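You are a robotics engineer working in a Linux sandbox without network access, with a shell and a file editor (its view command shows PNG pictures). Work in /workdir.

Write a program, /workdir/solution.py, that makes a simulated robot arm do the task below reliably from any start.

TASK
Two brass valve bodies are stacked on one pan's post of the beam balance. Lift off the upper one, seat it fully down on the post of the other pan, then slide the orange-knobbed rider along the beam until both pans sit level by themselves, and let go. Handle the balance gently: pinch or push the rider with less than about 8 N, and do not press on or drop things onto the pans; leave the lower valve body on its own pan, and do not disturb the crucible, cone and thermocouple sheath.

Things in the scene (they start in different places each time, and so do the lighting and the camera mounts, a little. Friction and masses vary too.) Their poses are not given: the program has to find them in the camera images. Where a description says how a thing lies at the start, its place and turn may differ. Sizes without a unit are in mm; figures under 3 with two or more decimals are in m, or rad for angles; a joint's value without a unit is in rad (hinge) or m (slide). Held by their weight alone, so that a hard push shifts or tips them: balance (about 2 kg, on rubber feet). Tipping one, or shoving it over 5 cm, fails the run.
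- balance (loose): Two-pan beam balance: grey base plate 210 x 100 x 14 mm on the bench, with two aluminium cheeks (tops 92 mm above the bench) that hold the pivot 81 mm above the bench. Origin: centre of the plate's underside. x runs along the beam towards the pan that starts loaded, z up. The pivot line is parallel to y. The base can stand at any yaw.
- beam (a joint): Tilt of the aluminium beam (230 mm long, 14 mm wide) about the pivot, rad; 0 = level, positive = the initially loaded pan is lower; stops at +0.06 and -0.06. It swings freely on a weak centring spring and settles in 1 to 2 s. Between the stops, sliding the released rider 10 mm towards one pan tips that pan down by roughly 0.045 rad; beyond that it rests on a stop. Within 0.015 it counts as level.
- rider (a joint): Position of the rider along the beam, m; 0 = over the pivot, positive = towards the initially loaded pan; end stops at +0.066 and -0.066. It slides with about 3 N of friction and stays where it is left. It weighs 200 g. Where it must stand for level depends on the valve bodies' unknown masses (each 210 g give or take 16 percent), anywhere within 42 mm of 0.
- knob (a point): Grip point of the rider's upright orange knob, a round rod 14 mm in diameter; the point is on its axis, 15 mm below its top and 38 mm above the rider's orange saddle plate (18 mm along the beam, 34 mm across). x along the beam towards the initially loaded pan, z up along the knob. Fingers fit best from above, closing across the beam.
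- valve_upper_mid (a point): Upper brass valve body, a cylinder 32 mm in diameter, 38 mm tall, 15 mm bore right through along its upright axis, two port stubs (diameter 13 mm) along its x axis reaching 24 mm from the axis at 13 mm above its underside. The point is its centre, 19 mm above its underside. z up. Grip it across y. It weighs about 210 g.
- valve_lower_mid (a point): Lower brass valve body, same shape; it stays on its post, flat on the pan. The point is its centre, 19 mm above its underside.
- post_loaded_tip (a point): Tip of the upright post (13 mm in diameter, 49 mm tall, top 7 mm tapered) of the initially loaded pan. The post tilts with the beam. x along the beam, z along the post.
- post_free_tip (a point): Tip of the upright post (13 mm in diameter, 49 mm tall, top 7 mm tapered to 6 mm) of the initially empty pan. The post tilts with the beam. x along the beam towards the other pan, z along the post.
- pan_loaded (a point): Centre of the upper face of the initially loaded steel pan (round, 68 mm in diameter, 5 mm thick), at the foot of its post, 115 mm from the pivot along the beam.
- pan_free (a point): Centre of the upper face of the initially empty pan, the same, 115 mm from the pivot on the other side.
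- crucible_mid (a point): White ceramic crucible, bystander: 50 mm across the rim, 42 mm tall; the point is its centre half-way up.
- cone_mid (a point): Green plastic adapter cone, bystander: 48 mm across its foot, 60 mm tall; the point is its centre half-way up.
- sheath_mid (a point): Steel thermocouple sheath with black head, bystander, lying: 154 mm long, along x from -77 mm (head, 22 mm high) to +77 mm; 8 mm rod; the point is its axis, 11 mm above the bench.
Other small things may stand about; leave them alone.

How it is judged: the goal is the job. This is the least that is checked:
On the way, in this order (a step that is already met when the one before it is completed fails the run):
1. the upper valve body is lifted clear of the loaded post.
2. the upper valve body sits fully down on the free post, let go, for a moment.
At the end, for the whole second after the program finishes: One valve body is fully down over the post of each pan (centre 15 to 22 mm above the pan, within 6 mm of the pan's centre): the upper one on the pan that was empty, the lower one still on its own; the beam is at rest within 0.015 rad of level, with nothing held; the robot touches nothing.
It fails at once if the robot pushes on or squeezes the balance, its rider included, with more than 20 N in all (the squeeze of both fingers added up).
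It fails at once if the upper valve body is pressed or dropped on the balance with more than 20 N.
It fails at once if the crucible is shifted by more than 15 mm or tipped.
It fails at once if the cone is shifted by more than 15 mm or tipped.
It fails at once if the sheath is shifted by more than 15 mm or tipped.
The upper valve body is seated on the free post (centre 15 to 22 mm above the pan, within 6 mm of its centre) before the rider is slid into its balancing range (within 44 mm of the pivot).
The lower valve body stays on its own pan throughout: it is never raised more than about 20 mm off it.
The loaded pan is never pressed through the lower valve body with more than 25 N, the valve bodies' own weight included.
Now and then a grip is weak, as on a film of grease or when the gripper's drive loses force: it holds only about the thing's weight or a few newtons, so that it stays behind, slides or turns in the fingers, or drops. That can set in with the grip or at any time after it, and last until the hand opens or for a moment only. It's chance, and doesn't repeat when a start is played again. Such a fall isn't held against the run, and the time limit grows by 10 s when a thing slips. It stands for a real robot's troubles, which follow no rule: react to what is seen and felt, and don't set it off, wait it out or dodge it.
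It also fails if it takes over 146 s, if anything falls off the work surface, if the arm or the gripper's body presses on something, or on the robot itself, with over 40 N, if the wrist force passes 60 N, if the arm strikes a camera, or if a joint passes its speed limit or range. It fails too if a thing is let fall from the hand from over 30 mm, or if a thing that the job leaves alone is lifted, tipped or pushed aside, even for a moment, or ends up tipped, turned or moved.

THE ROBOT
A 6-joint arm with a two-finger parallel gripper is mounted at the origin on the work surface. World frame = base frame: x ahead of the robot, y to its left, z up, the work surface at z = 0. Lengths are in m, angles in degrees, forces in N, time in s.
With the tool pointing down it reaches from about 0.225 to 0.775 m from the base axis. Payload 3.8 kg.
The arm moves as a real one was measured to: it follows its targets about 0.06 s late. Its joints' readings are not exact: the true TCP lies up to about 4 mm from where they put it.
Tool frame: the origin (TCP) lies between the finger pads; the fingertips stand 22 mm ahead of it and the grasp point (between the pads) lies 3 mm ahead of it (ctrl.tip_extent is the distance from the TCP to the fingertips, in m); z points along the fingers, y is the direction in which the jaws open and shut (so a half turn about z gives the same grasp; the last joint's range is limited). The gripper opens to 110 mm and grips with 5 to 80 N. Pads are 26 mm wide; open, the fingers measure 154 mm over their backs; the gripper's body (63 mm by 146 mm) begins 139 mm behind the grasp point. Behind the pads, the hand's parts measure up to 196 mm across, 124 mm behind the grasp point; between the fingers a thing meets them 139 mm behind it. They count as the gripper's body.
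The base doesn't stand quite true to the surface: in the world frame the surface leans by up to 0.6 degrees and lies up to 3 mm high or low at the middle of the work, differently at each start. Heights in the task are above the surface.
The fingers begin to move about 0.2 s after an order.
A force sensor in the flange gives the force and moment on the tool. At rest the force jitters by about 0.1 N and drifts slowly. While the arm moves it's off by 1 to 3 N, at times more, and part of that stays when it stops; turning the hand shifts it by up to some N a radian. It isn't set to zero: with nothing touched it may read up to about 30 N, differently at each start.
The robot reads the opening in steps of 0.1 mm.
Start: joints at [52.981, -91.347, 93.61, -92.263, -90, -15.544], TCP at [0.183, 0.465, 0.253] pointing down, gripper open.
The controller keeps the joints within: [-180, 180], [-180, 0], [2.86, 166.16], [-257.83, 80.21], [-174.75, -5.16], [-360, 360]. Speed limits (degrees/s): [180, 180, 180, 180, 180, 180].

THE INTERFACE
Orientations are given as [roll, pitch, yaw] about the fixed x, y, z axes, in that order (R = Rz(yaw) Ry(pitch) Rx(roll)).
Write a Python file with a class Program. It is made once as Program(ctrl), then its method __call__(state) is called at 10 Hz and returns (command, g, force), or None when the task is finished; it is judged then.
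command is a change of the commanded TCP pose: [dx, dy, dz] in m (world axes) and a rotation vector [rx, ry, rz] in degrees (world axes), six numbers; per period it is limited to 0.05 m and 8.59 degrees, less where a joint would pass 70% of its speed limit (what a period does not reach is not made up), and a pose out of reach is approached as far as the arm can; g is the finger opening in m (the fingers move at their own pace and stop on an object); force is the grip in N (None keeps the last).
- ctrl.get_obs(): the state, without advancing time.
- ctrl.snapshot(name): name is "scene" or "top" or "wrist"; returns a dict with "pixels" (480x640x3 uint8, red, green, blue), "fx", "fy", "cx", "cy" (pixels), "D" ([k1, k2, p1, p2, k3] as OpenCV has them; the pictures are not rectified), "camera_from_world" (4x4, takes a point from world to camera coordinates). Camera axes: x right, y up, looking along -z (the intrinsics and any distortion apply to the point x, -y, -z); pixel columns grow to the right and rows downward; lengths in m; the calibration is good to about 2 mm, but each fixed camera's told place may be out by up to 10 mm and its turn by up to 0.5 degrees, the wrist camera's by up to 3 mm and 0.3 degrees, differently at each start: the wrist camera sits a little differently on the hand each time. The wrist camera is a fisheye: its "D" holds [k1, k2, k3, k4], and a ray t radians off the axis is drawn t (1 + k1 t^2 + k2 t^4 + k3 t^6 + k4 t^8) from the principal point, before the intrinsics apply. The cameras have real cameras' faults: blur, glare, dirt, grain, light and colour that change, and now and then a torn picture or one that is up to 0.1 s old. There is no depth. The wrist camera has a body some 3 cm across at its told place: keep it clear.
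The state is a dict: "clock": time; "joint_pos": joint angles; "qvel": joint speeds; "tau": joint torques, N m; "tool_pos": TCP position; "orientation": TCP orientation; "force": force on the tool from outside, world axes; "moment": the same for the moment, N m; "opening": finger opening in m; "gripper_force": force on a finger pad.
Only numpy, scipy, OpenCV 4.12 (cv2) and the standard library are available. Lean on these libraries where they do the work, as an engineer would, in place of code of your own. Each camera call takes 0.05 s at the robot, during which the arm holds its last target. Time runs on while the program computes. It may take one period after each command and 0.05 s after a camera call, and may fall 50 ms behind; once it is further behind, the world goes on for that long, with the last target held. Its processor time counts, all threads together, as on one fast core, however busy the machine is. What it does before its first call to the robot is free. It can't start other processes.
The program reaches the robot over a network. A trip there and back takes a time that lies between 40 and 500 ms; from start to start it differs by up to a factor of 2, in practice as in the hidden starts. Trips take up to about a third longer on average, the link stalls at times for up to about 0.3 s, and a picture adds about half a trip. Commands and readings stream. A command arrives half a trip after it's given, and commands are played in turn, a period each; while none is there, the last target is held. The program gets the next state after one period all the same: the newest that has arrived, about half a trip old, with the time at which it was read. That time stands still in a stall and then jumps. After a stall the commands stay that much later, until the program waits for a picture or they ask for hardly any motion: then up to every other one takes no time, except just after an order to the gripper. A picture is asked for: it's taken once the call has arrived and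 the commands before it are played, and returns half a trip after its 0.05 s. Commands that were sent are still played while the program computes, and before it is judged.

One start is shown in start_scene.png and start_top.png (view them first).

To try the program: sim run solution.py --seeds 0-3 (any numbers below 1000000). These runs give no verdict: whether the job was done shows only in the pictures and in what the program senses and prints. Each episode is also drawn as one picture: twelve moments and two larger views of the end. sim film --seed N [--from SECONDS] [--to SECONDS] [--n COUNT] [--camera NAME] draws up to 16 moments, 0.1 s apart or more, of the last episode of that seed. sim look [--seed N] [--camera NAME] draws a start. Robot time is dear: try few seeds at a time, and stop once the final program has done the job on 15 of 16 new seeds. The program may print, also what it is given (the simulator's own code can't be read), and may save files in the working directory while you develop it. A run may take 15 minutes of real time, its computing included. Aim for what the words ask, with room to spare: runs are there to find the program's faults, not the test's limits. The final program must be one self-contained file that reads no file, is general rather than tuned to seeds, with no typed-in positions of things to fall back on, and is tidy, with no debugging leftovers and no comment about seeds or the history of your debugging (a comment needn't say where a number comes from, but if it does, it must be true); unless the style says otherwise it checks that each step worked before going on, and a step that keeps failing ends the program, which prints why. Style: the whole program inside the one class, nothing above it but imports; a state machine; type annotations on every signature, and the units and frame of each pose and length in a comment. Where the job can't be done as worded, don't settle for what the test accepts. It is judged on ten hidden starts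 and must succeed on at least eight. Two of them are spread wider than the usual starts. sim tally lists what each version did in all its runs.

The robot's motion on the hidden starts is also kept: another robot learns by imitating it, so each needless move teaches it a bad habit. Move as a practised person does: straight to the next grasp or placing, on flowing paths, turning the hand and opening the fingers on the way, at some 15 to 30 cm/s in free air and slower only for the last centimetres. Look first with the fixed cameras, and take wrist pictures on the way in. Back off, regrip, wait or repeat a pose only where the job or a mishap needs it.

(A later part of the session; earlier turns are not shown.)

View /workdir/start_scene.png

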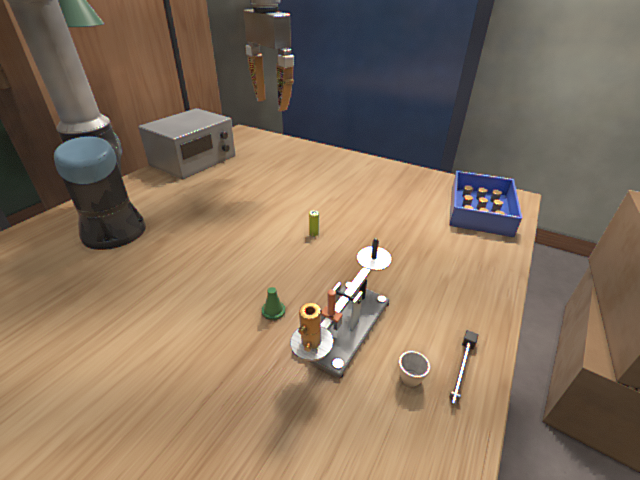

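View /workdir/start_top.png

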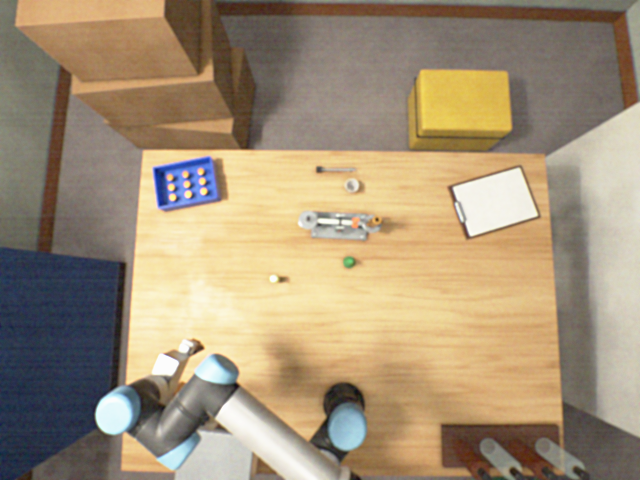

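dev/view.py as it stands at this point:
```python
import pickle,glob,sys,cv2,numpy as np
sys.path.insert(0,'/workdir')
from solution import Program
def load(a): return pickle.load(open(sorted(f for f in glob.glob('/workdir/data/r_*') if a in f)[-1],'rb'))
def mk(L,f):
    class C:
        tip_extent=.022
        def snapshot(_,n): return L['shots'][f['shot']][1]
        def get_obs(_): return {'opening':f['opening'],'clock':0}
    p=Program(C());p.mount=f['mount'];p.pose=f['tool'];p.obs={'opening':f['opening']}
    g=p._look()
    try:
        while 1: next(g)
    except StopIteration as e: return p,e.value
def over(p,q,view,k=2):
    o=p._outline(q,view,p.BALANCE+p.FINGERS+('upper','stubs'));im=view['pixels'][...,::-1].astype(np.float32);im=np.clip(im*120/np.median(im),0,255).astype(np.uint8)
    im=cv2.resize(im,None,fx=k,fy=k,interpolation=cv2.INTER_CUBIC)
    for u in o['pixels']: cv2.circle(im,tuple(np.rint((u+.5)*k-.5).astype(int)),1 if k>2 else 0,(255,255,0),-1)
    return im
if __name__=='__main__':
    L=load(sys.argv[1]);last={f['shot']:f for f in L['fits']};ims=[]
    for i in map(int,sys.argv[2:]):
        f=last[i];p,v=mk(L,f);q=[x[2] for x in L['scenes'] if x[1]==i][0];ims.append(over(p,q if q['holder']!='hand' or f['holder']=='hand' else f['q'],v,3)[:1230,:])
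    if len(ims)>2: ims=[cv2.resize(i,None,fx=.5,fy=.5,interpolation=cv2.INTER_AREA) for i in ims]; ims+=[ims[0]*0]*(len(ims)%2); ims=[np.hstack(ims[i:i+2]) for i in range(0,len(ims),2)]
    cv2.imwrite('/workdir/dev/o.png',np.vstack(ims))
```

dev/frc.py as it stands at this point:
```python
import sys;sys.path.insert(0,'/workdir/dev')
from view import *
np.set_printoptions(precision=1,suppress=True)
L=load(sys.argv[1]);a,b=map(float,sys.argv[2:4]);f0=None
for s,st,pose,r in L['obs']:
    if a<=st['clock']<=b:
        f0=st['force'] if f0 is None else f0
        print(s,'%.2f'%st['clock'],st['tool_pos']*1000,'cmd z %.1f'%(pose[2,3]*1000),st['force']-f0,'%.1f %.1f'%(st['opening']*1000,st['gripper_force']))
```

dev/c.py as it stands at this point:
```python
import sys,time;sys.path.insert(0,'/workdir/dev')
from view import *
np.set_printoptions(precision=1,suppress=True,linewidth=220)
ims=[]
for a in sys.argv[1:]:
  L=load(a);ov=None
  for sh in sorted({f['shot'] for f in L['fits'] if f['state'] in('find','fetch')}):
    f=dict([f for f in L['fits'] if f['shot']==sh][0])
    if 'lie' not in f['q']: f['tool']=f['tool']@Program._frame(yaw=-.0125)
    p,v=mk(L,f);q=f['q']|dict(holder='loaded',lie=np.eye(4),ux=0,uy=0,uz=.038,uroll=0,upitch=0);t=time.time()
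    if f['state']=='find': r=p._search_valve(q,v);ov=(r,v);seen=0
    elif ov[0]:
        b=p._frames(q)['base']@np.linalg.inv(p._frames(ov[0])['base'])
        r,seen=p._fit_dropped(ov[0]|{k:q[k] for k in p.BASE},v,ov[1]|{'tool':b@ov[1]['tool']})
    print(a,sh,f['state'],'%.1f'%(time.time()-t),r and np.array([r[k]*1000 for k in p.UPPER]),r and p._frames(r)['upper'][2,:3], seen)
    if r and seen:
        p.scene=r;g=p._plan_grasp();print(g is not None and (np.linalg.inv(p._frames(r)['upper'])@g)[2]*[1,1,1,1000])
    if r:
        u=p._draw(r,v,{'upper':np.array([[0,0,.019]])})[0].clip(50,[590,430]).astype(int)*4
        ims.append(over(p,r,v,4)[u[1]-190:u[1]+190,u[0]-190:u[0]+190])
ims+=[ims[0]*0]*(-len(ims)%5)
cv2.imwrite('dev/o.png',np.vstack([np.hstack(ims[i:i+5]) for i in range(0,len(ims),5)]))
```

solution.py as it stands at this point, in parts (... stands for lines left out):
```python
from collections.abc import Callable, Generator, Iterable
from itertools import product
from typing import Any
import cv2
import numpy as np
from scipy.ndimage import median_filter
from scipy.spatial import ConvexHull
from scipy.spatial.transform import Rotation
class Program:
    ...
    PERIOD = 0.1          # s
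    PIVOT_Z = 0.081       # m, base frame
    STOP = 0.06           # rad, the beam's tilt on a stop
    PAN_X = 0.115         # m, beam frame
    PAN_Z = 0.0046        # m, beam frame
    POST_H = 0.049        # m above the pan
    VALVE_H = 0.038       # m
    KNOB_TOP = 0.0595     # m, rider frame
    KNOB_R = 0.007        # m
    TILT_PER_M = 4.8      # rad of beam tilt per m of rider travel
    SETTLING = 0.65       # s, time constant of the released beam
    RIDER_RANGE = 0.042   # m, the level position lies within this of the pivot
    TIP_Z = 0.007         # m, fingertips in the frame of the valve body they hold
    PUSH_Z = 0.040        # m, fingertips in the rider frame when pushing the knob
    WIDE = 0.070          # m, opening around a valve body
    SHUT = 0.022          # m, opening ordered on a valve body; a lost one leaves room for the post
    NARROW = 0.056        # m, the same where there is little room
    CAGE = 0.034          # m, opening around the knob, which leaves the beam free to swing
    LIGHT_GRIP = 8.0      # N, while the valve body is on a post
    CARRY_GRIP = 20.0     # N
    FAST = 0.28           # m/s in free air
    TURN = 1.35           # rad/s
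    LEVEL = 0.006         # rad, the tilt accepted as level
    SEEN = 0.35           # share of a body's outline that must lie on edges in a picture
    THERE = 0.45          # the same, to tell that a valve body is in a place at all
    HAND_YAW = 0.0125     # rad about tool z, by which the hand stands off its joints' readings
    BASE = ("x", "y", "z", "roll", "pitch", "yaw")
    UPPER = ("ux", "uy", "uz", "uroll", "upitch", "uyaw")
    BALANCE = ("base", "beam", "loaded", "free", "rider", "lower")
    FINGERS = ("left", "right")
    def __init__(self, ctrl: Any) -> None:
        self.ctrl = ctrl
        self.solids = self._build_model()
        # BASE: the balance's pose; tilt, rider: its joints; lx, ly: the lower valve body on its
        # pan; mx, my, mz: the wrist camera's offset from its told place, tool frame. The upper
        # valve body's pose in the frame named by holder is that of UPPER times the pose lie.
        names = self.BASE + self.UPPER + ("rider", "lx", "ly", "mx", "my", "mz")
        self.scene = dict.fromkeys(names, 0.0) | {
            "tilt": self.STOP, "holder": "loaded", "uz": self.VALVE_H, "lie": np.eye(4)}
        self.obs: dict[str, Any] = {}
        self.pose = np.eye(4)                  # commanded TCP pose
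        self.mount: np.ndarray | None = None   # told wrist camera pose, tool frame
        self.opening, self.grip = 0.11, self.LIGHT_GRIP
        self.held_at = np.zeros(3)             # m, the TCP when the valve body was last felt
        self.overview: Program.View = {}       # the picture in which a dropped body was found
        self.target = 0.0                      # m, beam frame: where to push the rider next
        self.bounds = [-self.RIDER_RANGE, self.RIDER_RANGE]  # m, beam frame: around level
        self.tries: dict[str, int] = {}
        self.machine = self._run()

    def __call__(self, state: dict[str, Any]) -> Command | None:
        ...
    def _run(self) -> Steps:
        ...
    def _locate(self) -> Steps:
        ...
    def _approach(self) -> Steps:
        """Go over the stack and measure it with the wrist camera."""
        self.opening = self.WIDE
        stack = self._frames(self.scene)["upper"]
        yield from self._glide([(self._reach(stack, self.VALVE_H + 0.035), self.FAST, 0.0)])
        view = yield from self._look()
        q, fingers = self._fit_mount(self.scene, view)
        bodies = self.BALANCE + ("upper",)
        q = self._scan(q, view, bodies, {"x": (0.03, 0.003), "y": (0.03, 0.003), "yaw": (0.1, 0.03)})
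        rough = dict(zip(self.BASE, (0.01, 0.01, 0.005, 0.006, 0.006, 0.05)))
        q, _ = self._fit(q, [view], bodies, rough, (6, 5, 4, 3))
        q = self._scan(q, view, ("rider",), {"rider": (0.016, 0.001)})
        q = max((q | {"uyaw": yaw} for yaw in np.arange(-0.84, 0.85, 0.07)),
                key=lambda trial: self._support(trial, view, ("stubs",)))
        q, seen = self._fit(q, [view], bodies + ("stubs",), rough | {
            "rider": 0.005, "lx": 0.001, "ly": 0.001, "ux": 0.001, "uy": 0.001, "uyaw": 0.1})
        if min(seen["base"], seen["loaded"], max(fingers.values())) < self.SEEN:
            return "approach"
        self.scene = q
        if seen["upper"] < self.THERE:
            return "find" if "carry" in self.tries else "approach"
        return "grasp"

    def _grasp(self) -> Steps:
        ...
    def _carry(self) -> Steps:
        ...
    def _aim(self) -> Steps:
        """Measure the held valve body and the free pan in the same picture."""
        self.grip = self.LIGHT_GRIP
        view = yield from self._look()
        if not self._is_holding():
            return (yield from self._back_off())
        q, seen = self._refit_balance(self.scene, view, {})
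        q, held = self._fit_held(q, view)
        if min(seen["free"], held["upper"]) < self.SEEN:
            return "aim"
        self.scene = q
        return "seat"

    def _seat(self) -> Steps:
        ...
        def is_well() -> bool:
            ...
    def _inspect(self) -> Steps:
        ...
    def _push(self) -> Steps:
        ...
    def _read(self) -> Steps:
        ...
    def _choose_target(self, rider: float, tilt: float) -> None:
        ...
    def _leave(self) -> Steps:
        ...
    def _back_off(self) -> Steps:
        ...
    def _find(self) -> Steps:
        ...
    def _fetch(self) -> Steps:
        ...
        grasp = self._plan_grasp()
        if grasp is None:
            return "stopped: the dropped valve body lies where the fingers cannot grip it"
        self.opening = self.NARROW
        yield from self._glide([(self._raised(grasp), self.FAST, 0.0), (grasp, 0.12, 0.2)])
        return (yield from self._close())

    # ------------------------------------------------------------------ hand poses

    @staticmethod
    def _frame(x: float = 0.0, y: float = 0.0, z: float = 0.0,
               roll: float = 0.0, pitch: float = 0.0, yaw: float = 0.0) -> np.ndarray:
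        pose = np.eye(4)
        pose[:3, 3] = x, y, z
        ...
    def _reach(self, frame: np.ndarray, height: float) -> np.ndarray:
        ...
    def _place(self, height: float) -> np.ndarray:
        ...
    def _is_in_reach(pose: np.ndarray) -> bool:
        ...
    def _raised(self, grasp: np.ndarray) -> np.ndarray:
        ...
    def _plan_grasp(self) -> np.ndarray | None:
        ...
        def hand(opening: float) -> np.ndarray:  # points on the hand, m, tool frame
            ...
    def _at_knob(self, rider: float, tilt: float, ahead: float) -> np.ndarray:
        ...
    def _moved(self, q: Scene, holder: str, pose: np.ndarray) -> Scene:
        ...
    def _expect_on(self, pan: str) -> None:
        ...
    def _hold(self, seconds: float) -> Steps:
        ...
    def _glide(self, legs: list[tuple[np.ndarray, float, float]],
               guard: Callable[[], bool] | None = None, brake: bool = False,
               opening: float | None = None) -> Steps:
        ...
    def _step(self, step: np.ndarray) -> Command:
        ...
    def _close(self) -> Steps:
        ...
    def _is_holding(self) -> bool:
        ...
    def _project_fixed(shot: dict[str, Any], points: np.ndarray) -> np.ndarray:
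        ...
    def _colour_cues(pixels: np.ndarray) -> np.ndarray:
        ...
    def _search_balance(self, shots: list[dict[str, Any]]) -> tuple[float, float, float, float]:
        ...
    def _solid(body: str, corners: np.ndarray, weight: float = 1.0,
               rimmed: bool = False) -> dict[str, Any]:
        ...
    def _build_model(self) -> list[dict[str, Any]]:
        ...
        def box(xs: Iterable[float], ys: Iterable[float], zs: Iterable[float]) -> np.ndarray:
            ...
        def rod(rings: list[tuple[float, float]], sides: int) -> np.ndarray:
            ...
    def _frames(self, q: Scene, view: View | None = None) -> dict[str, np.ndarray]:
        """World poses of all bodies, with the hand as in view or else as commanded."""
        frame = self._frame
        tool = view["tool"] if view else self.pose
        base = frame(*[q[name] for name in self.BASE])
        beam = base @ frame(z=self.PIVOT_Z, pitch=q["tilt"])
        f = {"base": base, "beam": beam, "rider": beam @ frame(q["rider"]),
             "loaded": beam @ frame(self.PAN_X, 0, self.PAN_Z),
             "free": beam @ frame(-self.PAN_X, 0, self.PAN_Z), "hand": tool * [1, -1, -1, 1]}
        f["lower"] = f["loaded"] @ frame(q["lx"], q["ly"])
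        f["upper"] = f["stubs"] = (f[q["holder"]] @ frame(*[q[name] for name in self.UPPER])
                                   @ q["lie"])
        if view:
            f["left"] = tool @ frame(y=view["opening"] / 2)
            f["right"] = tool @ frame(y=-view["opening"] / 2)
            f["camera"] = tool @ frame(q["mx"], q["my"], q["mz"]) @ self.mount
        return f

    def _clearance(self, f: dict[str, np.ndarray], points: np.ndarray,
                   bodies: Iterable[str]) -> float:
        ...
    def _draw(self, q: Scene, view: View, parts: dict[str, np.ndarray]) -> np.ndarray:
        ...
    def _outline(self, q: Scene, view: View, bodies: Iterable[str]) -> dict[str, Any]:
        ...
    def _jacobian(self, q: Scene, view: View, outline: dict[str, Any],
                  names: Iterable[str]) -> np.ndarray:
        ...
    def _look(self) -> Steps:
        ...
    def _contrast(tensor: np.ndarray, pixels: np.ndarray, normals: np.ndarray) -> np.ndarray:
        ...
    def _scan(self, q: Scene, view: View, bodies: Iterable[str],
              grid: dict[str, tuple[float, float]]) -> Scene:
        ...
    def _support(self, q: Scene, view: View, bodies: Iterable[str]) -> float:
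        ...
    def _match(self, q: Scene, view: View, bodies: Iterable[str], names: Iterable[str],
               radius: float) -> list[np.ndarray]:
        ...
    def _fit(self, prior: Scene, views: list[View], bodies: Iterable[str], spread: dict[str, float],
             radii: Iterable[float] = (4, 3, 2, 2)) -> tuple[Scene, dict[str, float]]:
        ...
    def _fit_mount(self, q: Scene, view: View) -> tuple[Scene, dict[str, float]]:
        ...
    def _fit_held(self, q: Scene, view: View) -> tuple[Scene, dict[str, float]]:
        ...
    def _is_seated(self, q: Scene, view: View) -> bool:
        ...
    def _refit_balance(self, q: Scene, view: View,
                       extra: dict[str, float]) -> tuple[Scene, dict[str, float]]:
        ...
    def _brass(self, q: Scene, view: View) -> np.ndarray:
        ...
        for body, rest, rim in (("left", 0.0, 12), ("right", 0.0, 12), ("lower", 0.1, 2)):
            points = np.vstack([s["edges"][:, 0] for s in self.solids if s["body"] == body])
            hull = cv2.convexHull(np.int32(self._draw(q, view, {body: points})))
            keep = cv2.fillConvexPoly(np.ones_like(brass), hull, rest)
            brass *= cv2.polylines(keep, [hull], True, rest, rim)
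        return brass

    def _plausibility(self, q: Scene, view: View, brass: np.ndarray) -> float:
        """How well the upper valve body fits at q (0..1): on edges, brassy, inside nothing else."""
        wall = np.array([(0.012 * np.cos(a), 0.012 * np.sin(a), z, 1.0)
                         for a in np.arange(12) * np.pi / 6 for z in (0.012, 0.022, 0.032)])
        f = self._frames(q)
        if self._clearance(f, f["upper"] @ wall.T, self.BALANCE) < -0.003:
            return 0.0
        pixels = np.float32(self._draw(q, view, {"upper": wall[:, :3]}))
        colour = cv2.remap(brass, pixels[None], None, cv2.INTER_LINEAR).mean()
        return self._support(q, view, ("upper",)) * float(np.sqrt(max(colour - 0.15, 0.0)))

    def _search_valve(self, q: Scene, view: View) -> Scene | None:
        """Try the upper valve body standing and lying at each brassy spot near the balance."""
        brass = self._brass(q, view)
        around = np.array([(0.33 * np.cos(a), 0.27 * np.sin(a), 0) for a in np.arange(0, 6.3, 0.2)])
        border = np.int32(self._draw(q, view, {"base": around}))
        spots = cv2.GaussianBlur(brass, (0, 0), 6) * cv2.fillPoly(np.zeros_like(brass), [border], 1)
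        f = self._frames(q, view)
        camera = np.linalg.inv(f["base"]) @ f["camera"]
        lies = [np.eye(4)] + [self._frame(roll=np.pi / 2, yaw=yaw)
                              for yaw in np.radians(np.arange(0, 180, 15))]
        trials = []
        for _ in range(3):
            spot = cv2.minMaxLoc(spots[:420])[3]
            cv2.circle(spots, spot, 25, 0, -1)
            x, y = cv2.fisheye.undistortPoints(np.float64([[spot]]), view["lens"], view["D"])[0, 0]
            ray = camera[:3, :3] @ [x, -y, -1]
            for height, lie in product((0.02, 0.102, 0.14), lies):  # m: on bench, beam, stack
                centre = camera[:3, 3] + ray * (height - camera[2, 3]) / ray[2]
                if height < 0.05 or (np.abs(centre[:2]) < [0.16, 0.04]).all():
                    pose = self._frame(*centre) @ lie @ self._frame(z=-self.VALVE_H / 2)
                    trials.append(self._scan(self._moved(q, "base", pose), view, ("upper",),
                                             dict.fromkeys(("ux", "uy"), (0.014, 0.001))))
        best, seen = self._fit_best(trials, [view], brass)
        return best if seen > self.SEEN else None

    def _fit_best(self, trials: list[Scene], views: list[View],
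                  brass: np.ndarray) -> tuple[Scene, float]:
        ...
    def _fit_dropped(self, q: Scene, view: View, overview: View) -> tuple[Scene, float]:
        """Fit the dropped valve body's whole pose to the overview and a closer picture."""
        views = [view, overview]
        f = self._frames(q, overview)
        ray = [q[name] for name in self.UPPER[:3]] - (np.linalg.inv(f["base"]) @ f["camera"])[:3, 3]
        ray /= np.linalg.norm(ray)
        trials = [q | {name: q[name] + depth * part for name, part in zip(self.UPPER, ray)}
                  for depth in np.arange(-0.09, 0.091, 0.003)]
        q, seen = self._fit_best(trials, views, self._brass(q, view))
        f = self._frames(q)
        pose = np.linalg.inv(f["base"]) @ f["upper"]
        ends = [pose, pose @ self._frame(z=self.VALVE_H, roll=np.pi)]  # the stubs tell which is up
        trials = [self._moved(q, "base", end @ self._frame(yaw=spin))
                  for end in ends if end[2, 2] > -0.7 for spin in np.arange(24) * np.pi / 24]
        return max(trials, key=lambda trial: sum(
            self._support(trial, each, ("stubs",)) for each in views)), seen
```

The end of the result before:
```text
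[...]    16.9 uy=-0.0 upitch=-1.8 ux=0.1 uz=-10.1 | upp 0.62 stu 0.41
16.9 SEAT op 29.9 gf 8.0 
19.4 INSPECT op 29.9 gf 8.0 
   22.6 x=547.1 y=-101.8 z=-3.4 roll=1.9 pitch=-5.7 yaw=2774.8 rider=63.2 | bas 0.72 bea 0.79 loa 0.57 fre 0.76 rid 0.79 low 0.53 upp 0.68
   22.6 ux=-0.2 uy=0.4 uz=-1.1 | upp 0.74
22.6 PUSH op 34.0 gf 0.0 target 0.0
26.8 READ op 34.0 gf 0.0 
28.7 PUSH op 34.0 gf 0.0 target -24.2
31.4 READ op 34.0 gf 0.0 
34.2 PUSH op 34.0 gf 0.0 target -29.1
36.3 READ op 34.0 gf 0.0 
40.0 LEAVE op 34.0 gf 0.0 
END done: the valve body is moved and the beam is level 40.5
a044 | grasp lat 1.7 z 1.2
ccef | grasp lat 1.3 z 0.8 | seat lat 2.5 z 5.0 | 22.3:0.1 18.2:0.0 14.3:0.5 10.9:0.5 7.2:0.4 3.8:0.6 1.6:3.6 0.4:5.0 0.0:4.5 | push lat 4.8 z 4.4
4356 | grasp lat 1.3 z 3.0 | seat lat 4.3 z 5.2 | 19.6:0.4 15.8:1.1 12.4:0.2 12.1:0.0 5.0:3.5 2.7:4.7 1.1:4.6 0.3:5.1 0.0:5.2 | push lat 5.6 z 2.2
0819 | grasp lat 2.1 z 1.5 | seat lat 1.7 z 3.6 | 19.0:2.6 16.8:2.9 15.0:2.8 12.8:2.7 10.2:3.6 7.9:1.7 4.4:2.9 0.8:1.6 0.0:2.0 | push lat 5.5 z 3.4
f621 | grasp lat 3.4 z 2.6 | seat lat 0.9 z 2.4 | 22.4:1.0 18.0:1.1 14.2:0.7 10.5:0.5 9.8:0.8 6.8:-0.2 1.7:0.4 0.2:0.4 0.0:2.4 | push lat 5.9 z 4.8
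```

```bash
cd /workdir; python3 dev/c.py a044 4356 ccef; cp dev/o.png dev/o1.png;  python3 dev/view.py 4356 4 5 6 7; cp dev/o.png dev/o2.png; python3 dev/view.py a044 4 5 6 7; python3 -c "
import cv2,numpy as np
cv2.imwrite('dev/o.png',cv2.resize(np.vstack([cv2.imread('dev/o%s.png'%k) for k in('','2')]),None,fx=.8,fy=.8,interpolation=cv2.INTER_AREA))"; python3 dev/frc.py 0819 10 12.5
```

View /workdir/dev/o.png

```text
a044 4 find 1.0 [ -83.7 -262.1   16.     4.7    3.3   30.8] [-0.  1.  0.] 0
a044 5 fetch 1.4 [ -87.8 -273.7   -4.6    0.     0.     0. ] [-0.3 -0.9  0. ] 0.4574624968738091
False
a044 6 find 1.1 [ -85.3 -267.1   15.6  -12.4  128.6  -98.9] [-0.   1.  -0.1] 0
a044 7 fetch 1.5 [ -89.5 -273.3   -1.4    0.     0.     0. ] [-0.6  0.8  0.2] 0.5925638797509409
False
4356 4 find 1.2 [ -40.1 -186.2   11.     5.9   -8.5   76.6] [0. 0. 1.] 0
4356 5 fetch 1.5 [ -39.2 -183.7   20.3    0.     0.     0. ] [ 0. -0.  1.] 0.8221092444623825
[ 0.  0. -1. 35.]
ccef 4 find 2.5 [-40.9   7.1  98.9 100.2  42.2  -0.1] [-0.   0.1  1. ] 0
ccef 5 fetch 1.5 [-40.6   4.8 103.3   0.    0.    0. ] [0. 0. 1.] 0.8083996620907146
[ 0.  0. -1. 35.]
seat 10.13 [ 493.8 -129.6  190.7] cmd z 186.4 [0. 0. 0.] 29.9 8.0
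seat 10.23 [ 493.9 -129.6  190.7] cmd z 179.5 [ 0.1 -0.5 -0.3] 29.9 8.0
seat 10.34 [ 493.8 -129.6  190.7] cmd z 172.6 [ 0.  -0.4 -0.2] 29.9 8.0
seat 10.44 [ 493.9 -129.5  190.6] cmd z 168.6 [ 0.1 -0.3 -0.3] 29.9 8.0
seat 10.54 [ 493.8 -129.6  190.6] cmd z 167.3 [-0.1 -0.3 -0.3] 29.9 8.0
seat 10.62 [ 493.8 -129.6  190.4] cmd z 165.4 [-0.1 -0.3 -0.1] 29.9 8.0
seat 10.73 [ 493.6 -129.8  187.8] cmd z 162.4 [ 0.2 -0.4  0.7] 31.0 1.0
seat 10.83 [ 493.3 -130.2  182.3] cmd z 158.7 [-0.  -0.5  2.3] 33.2 0.0
seat 10.91 [ 492.8 -130.6  177. ] cmd z 155.0 [-0.1 -1.   2.5] 33.4 0.0
seat 11.03 [ 492.1 -131.   170.1] cmd z 151.2 [-1.3 -0.7  2.3] 31.9 0.0
seat 11.13 [ 491.9 -131.2  167.9] cmd z 151.2 [-0.2 -0.8  2.6] 23.2 0.0
seat 11.24 [ 491.9 -131.3  166.1] cmd z 151.2 [-1.6 -0.2  2.5] 22.1 0.0
seat 11.33 [ 491.8 -131.4  163.9] cmd z 152.2 [-0.6 -0.7  2.3] 22.1 0.0
seat 11.43 [ 491.7 -131.6  161.3] cmd z 159.6 [-0.2 -0.2  3.3] 22.1 0.0
seat 11.50 [ 491.6 -131.7  159. ] cmd z 173.1 [-1.1 -0.1  1.4] 22.1 0.0
seat 11.59 [ 491.4 -131.8  155.5] cmd z 186.6 [-0.6 -0.6  2.6] 22.1 0.0
seat 11.69 [ 491.3 -132.   151.9] cmd z 194.0 [-0.6 -1.3  1.3] 22.1 0.0
seat 11.82 [ 491.2 -132.   151.1] cmd z 195.0 [-0.1 -0.9  1.7] 22.1 0.0
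inspect 11.88 [ 491.2 -132.   151.2] cmd z 194.9 [-0.1 -0.7  1.9] 26.8 0.0
inspect 11.96 [ 491.2 -132.   151.7] cmd z 194.5 [-0.4 -1.1  1.9] 44.3 0.0
inspect 12.14 [ 491.1 -132.   164.2] cmd z 193.5 [-0.9 -0.1  0.2] 49.9 0.0
inspect 12.26 [ 491.3 -132.1  180.1] cmd z 192.0 [-0.9 -1.1  3. ] 50.1 0.0
inspect 12.32 [ 491.4 -132.2  187.9] cmd z 190.1 [-0.2 -0.3  2.6] 50.1 0.0
inspect 12.43 [ 491.5 -132.1  194.2] cmd z 188.1 [-0.  -0.8  2.8] 50.1 0.0
```

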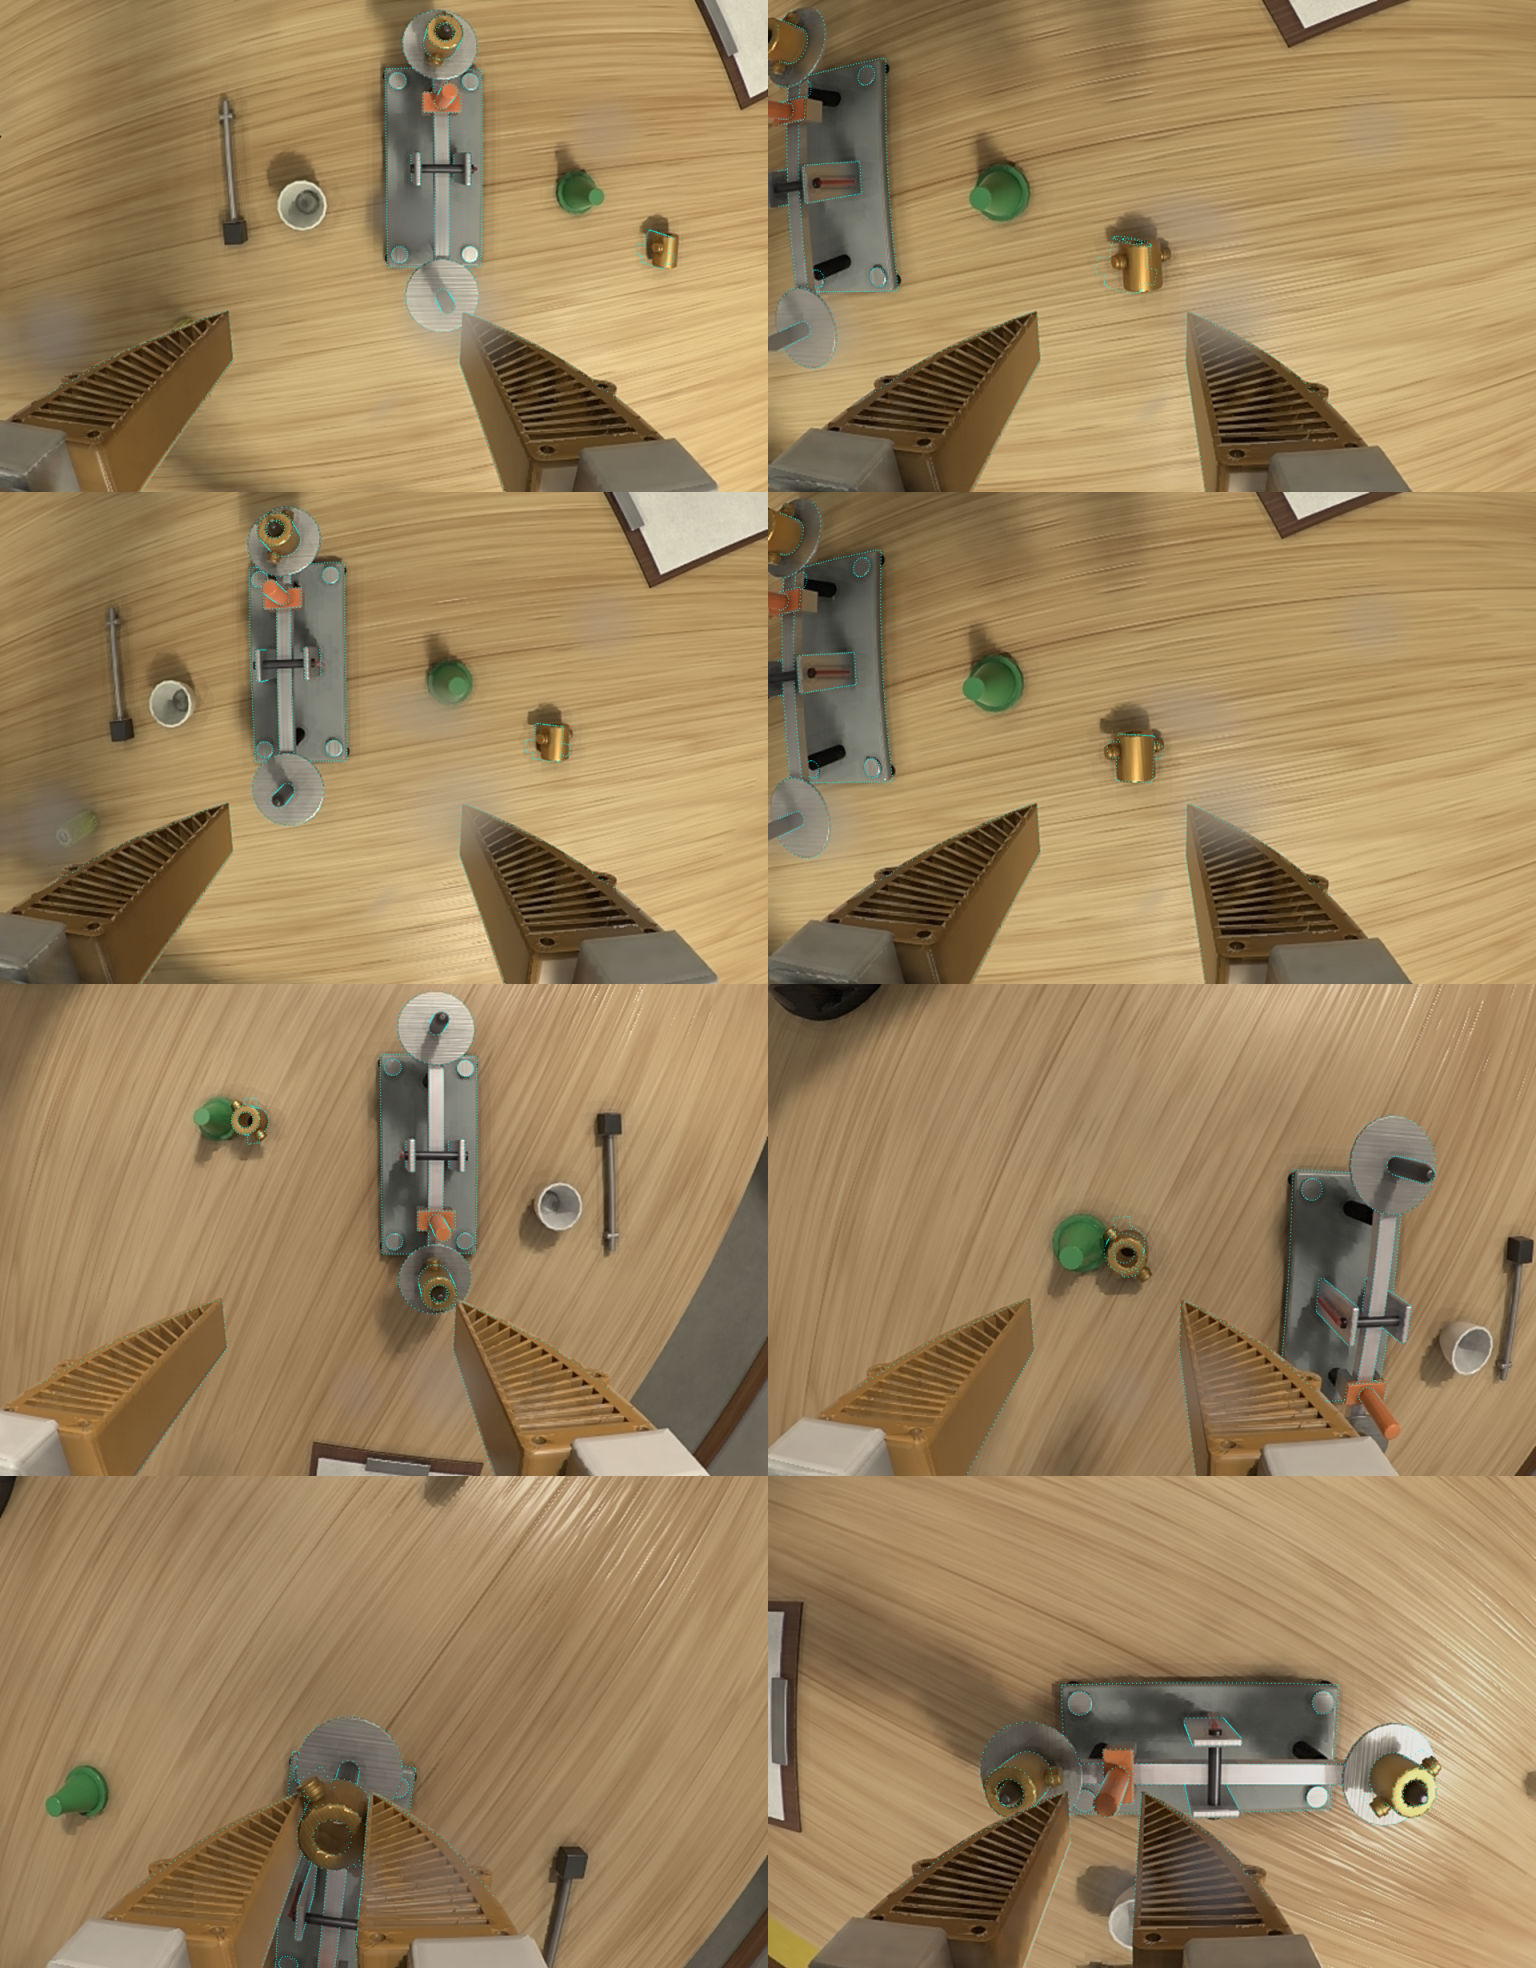

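```bash
cd /workdir; python3 - <<'E'
s=open('solution.py').read()
def R(a,b):
    global s
    assert a in s,a
    s=s.replace(a,b)
def SEC(a,b,new):
    global s
    i=s.index(a);j=s.index(b,i) if b else len(s);s=s[:i]+new+s[j:]
SEC("    def _plausibility","    def _search_valve",'''    def _plausibility(self, q: Scene, view: View, brass: np.ndarray) -> float:
        """How well the upper valve body fits at q (0..1): on edges, on brass, in nothing else."""
        ring = [(np.cos(a), np.sin(a), 1.0) for a in np.arange(12) * np.pi / 6]
        f = self._frames(q)
        wall = np.vstack([np.multiply(ring, [0.012, 0.012, z]) for z in (0.012, 0.022, 0.032)])
        wall = f["upper"] @ np.c_[wall, np.ones(len(wall))].T
        if min(self._clearance(f, wall, self.BALANCE),
               (np.linalg.inv(f["base"]) @ wall)[2].min()) < -0.003:
            return 0.0
        rims = np.vstack([np.multiply(ring, [0.016, 0.016, z]) for z in (0.0, self.VALVE_H)])
        hull = cv2.convexHull(np.int32(np.rint(self._draw(q, view, {"upper": rims}))))
        inside = cv2.fillConvexPoly(np.zeros(brass.shape, np.uint8), hull, 1)
        around = cv2.polylines(np.zeros_like(inside), [hull], True, 1, 12) & ~inside
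        colour = cv2.mean(brass, inside)[0] - cv2.mean(brass, around)[0]
        return self._support(q, view, ("upper",)) * max(colour - 0.1, 0.0)

    def _lies(self, centre: np.ndarray) -> list[np.ndarray]:
        """Poses (base frame) of a valve body standing or lying with its centre at centre (m)."""
        turns = [np.eye(4)] + [self._frame(roll=np.pi / 2, yaw=yaw)
                               for yaw in np.arange(12) * np.pi / 12]
        return [self._frame(*centre) @ turn @ self._frame(z=-self.VALVE_H / 2) for turn in turns]

    def _inverted(self, q: Scene) -> Scene:
        """The same valve body, with its frame moved to the bore's other end."""
        return q | {"lie": q["lie"] @ self._frame(z=self.VALVE_H, roll=np.pi),
                    "is_inverted": not q["is_inverted"]}

''')
SEC("        lies = [np.eye(4)]","        trials = []","")
SEC("            for height, lie in product","        best, seen = self._fit_best",'''            for height in (0.02, 0.102, 0.14):  # m, the centre when on the bench, beam or stack
                centre = camera[:3, 3] + ray * (height - camera[2, 3]) / ray[2]
                if height < 0.05 or (np.abs(centre[:2]) < [0.16, 0.04]).all():
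                    trials += [self._scan(self._moved(q, "base", pose), view, ("upper",), shifts)
                               for pose in self._lies(centre)]
''')
R("        trials = []\n",'''        trials, shifts = [], dict.fromkeys(("ux", "uy"), (0.012, 0.001))\n''')
SEC('''        q, seen = self._fit_best(trials, views''',None,'''        brass = self._brass(q, view)
        q, _ = self._fit_best(trials, views, brass)
        shifts = dict.fromkeys(("ux", "uy"), (0.005, 0.001))
        trials = [self._scan(self._moved(q, "base", pose), view, ("upper",), shifts)
                  for pose in self._lies([q[name] for name in self.UPPER[:3]])]
        q, seen = self._fit_best([q] + trials, views, brass)
        trials = [q | {"lie": q["lie"] @ self._frame(yaw=spin), "is_inverted": is_inverted}
                  for spin in np.arange(24) * np.pi / 24 for is_inverted in (False, True)]
        q = max(trials, key=lambda trial: sum(self._support(trial, v, ("stubs",)) for v in views))
        return self._inverted(q) if q["is_inverted"] else q, seen
''')
R('''        f["upper"] = f["stubs"] = (f[q["holder"]] @ frame(*[q[name] for name in self.UPPER])
                                   @ q["lie"])
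''','''        f["upper"] = f[q["holder"]] @ frame(*[q[name] for name in self.UPPER]) @ q["lie"]
        f["stubs"] = f["upper"] @ frame(z=0.012 * q["is_inverted"])
''')
R('"lie": np.eye(4)}','"lie": np.eye(4),\n            "is_inverted": False}')
R("times the pose lie.\n","times the pose lie;\n        # is_inverted: that pose stands at the end far from the stubs.\n")
SEC('''        self.scene = q
        grasp = self._plan_grasp()''','''    # ------------------------------------------------------------------ hand poses''','''        for self.scene in (q, self._inverted(q)):
            grasp = self._plan_grasp()
            if grasp is not None:
                break
        else:
            return "stopped: the dropped valve body lies where the fingers cannot grip it"
        if self.scene["is_inverted"]:
            print("the dropped valve body can only be gripped to go on the post upside down")
        self.opening = self.NARROW
        yield from self._glide([(self._raised(grasp), self.FAST, 0.0), (grasp, 0.12, 0.2)])
        return (yield from self._close())

''')
R("(0.33 * np.cos(a), 0.27 * np.sin(a), 0)","(0.35 * np.cos(a), 0.35 * np.sin(a), 0)")
open('solution.py','w').write(s)
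E
sed -i "s/uroll=0,upitch=0);t=/uroll=0,upitch=0,is_inverted=False);t=/" dev/c.py; sed -i "s/p.scene=r;g=p._plan_grasp();print(/p.scene=r;g=p._plan_grasp()\n        if g is None: r=p.scene=p._inverted(r);g=p._plan_grasp()\n        print(r['is_inverted'],/" dev/c.py; python3 dev/c.py a044 4356 ccef 0d23 cb10 adb1 ac38 899a 3b3e
```

View /workdir/dev/o.png

```text
a044 4 find 1.3 [ -83.3 -271.5   21.4  -22.2  104.7 -274.5] [-0.   1.  -0.1] 0
a044 5 fetch 2.7 [ -83.9 -274.    17.3    8.8  109.     8.6] [ 0.4 -0.9  0.1] 0.6083405124154061
True False
a044 6 find 1.3 [ -84.3 -274.8   17.3  -25.2  103.    21.4] [-0.   1.  -0.1] 0
a044 7 fetch 2.9 [ -83.6 -273.7   19.5  -13.6  129.2   34.1] [ 0.5 -0.9  0.1] 0.5202600528032352
False [ 0.7  0.  -0.7 43.7]
4356 4 find 1.2 [ -40.1 -186.2   11.     5.9   -8.5   76.6] [0. 0. 1.] 0
4356 5 fetch 2.1 [ -39.1 -183.7   20.4    2.8  -11.    95.4] [ 0.  0. -1.] 0.8069455283028739
True [ 0.  0. -1. 35.]
ccef 4 find 1.9 [-40.9   7.1  98.9 100.2  42.2  -0.1] [-0.   0.1  1. ] 0
ccef 5 fetch 2.2 [-40.5   4.7 103.3   4.9  48.9 -92.6] [0. 0. 1.] 0.8120262439434345
False [-0.  0. -1. 35.]
0d23 4 find 1.6 [ -24.8  112.5   19.1    8.    10.7 -122.2] [0. 1. 0.] 0
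0d23 5 find 1.6 [-25.4 112.8  15.6  61.3 -50.4 131.8] [-0.   1.   0.1] 0
0d23 6 fetch 2.6 [ -17.9   80.9   95.1  235.1 -125.7   14.8] [ 0.  -1.  -0.3] 0.0
cb10 4 find 1.9 [ 84.9   0.7 141.8 100.9 -52.4 146.7] [-0.   1.   0.1] 0
cb10 5 fetch 3.1 [ 87.9  -2.1 117.5  19.4   4.  -25.9] [ 0.  0. -1.] 0.34856209225124785
True [-0.  0. -1. 49.]
cb10 9 find 2.0 None None 0
cb10 10 fetch 0.0 None None 0
adb1 4 find 1.5 [  86.6 -288.    17.    58.7   32.    11. ] [-0.   1.  -0.1] 0
adb1 5 fetch 2.0 [  69.6 -248.3   95.9   58.7   32.    11. ] [ 1.  -0.1  0.1] 0.0
adb1 6 find 1.7 [  13.2    1.6   97.5   47.   109.5 -113.4] [-0.1  0.   1. ] 0
adb1 7 fetch 2.1 [ 14.1   0.9  99.6   3.9  72.2 116.1] [0.1 0.  1. ] 0.7272249857584635
False [-0.  0. -1. 35.]
ac38 4 find 2.0 [  3.6   1.4  95.1  77.5 -63.9   0.2] [0.1 0.1 1. ] 0
ac38 5 fetch 3.4 [  0.7  -1.  100.7 -23.7  80.3 -94.2] [-0.1  0.  -1. ] 0.8216925726996528
True [-0.  0. -1. 35.]
899a 3 find 2.2 [ 67.7   0.1  99.3  -5.3 -81.3  -0.3] [ 0.1 -0.   1. ] 0
3b3e 5 find 2.3 [ 110.1   -5.5   20.7  109.9  -90.6 -202.9] [0.  1.  0.1] 0
```

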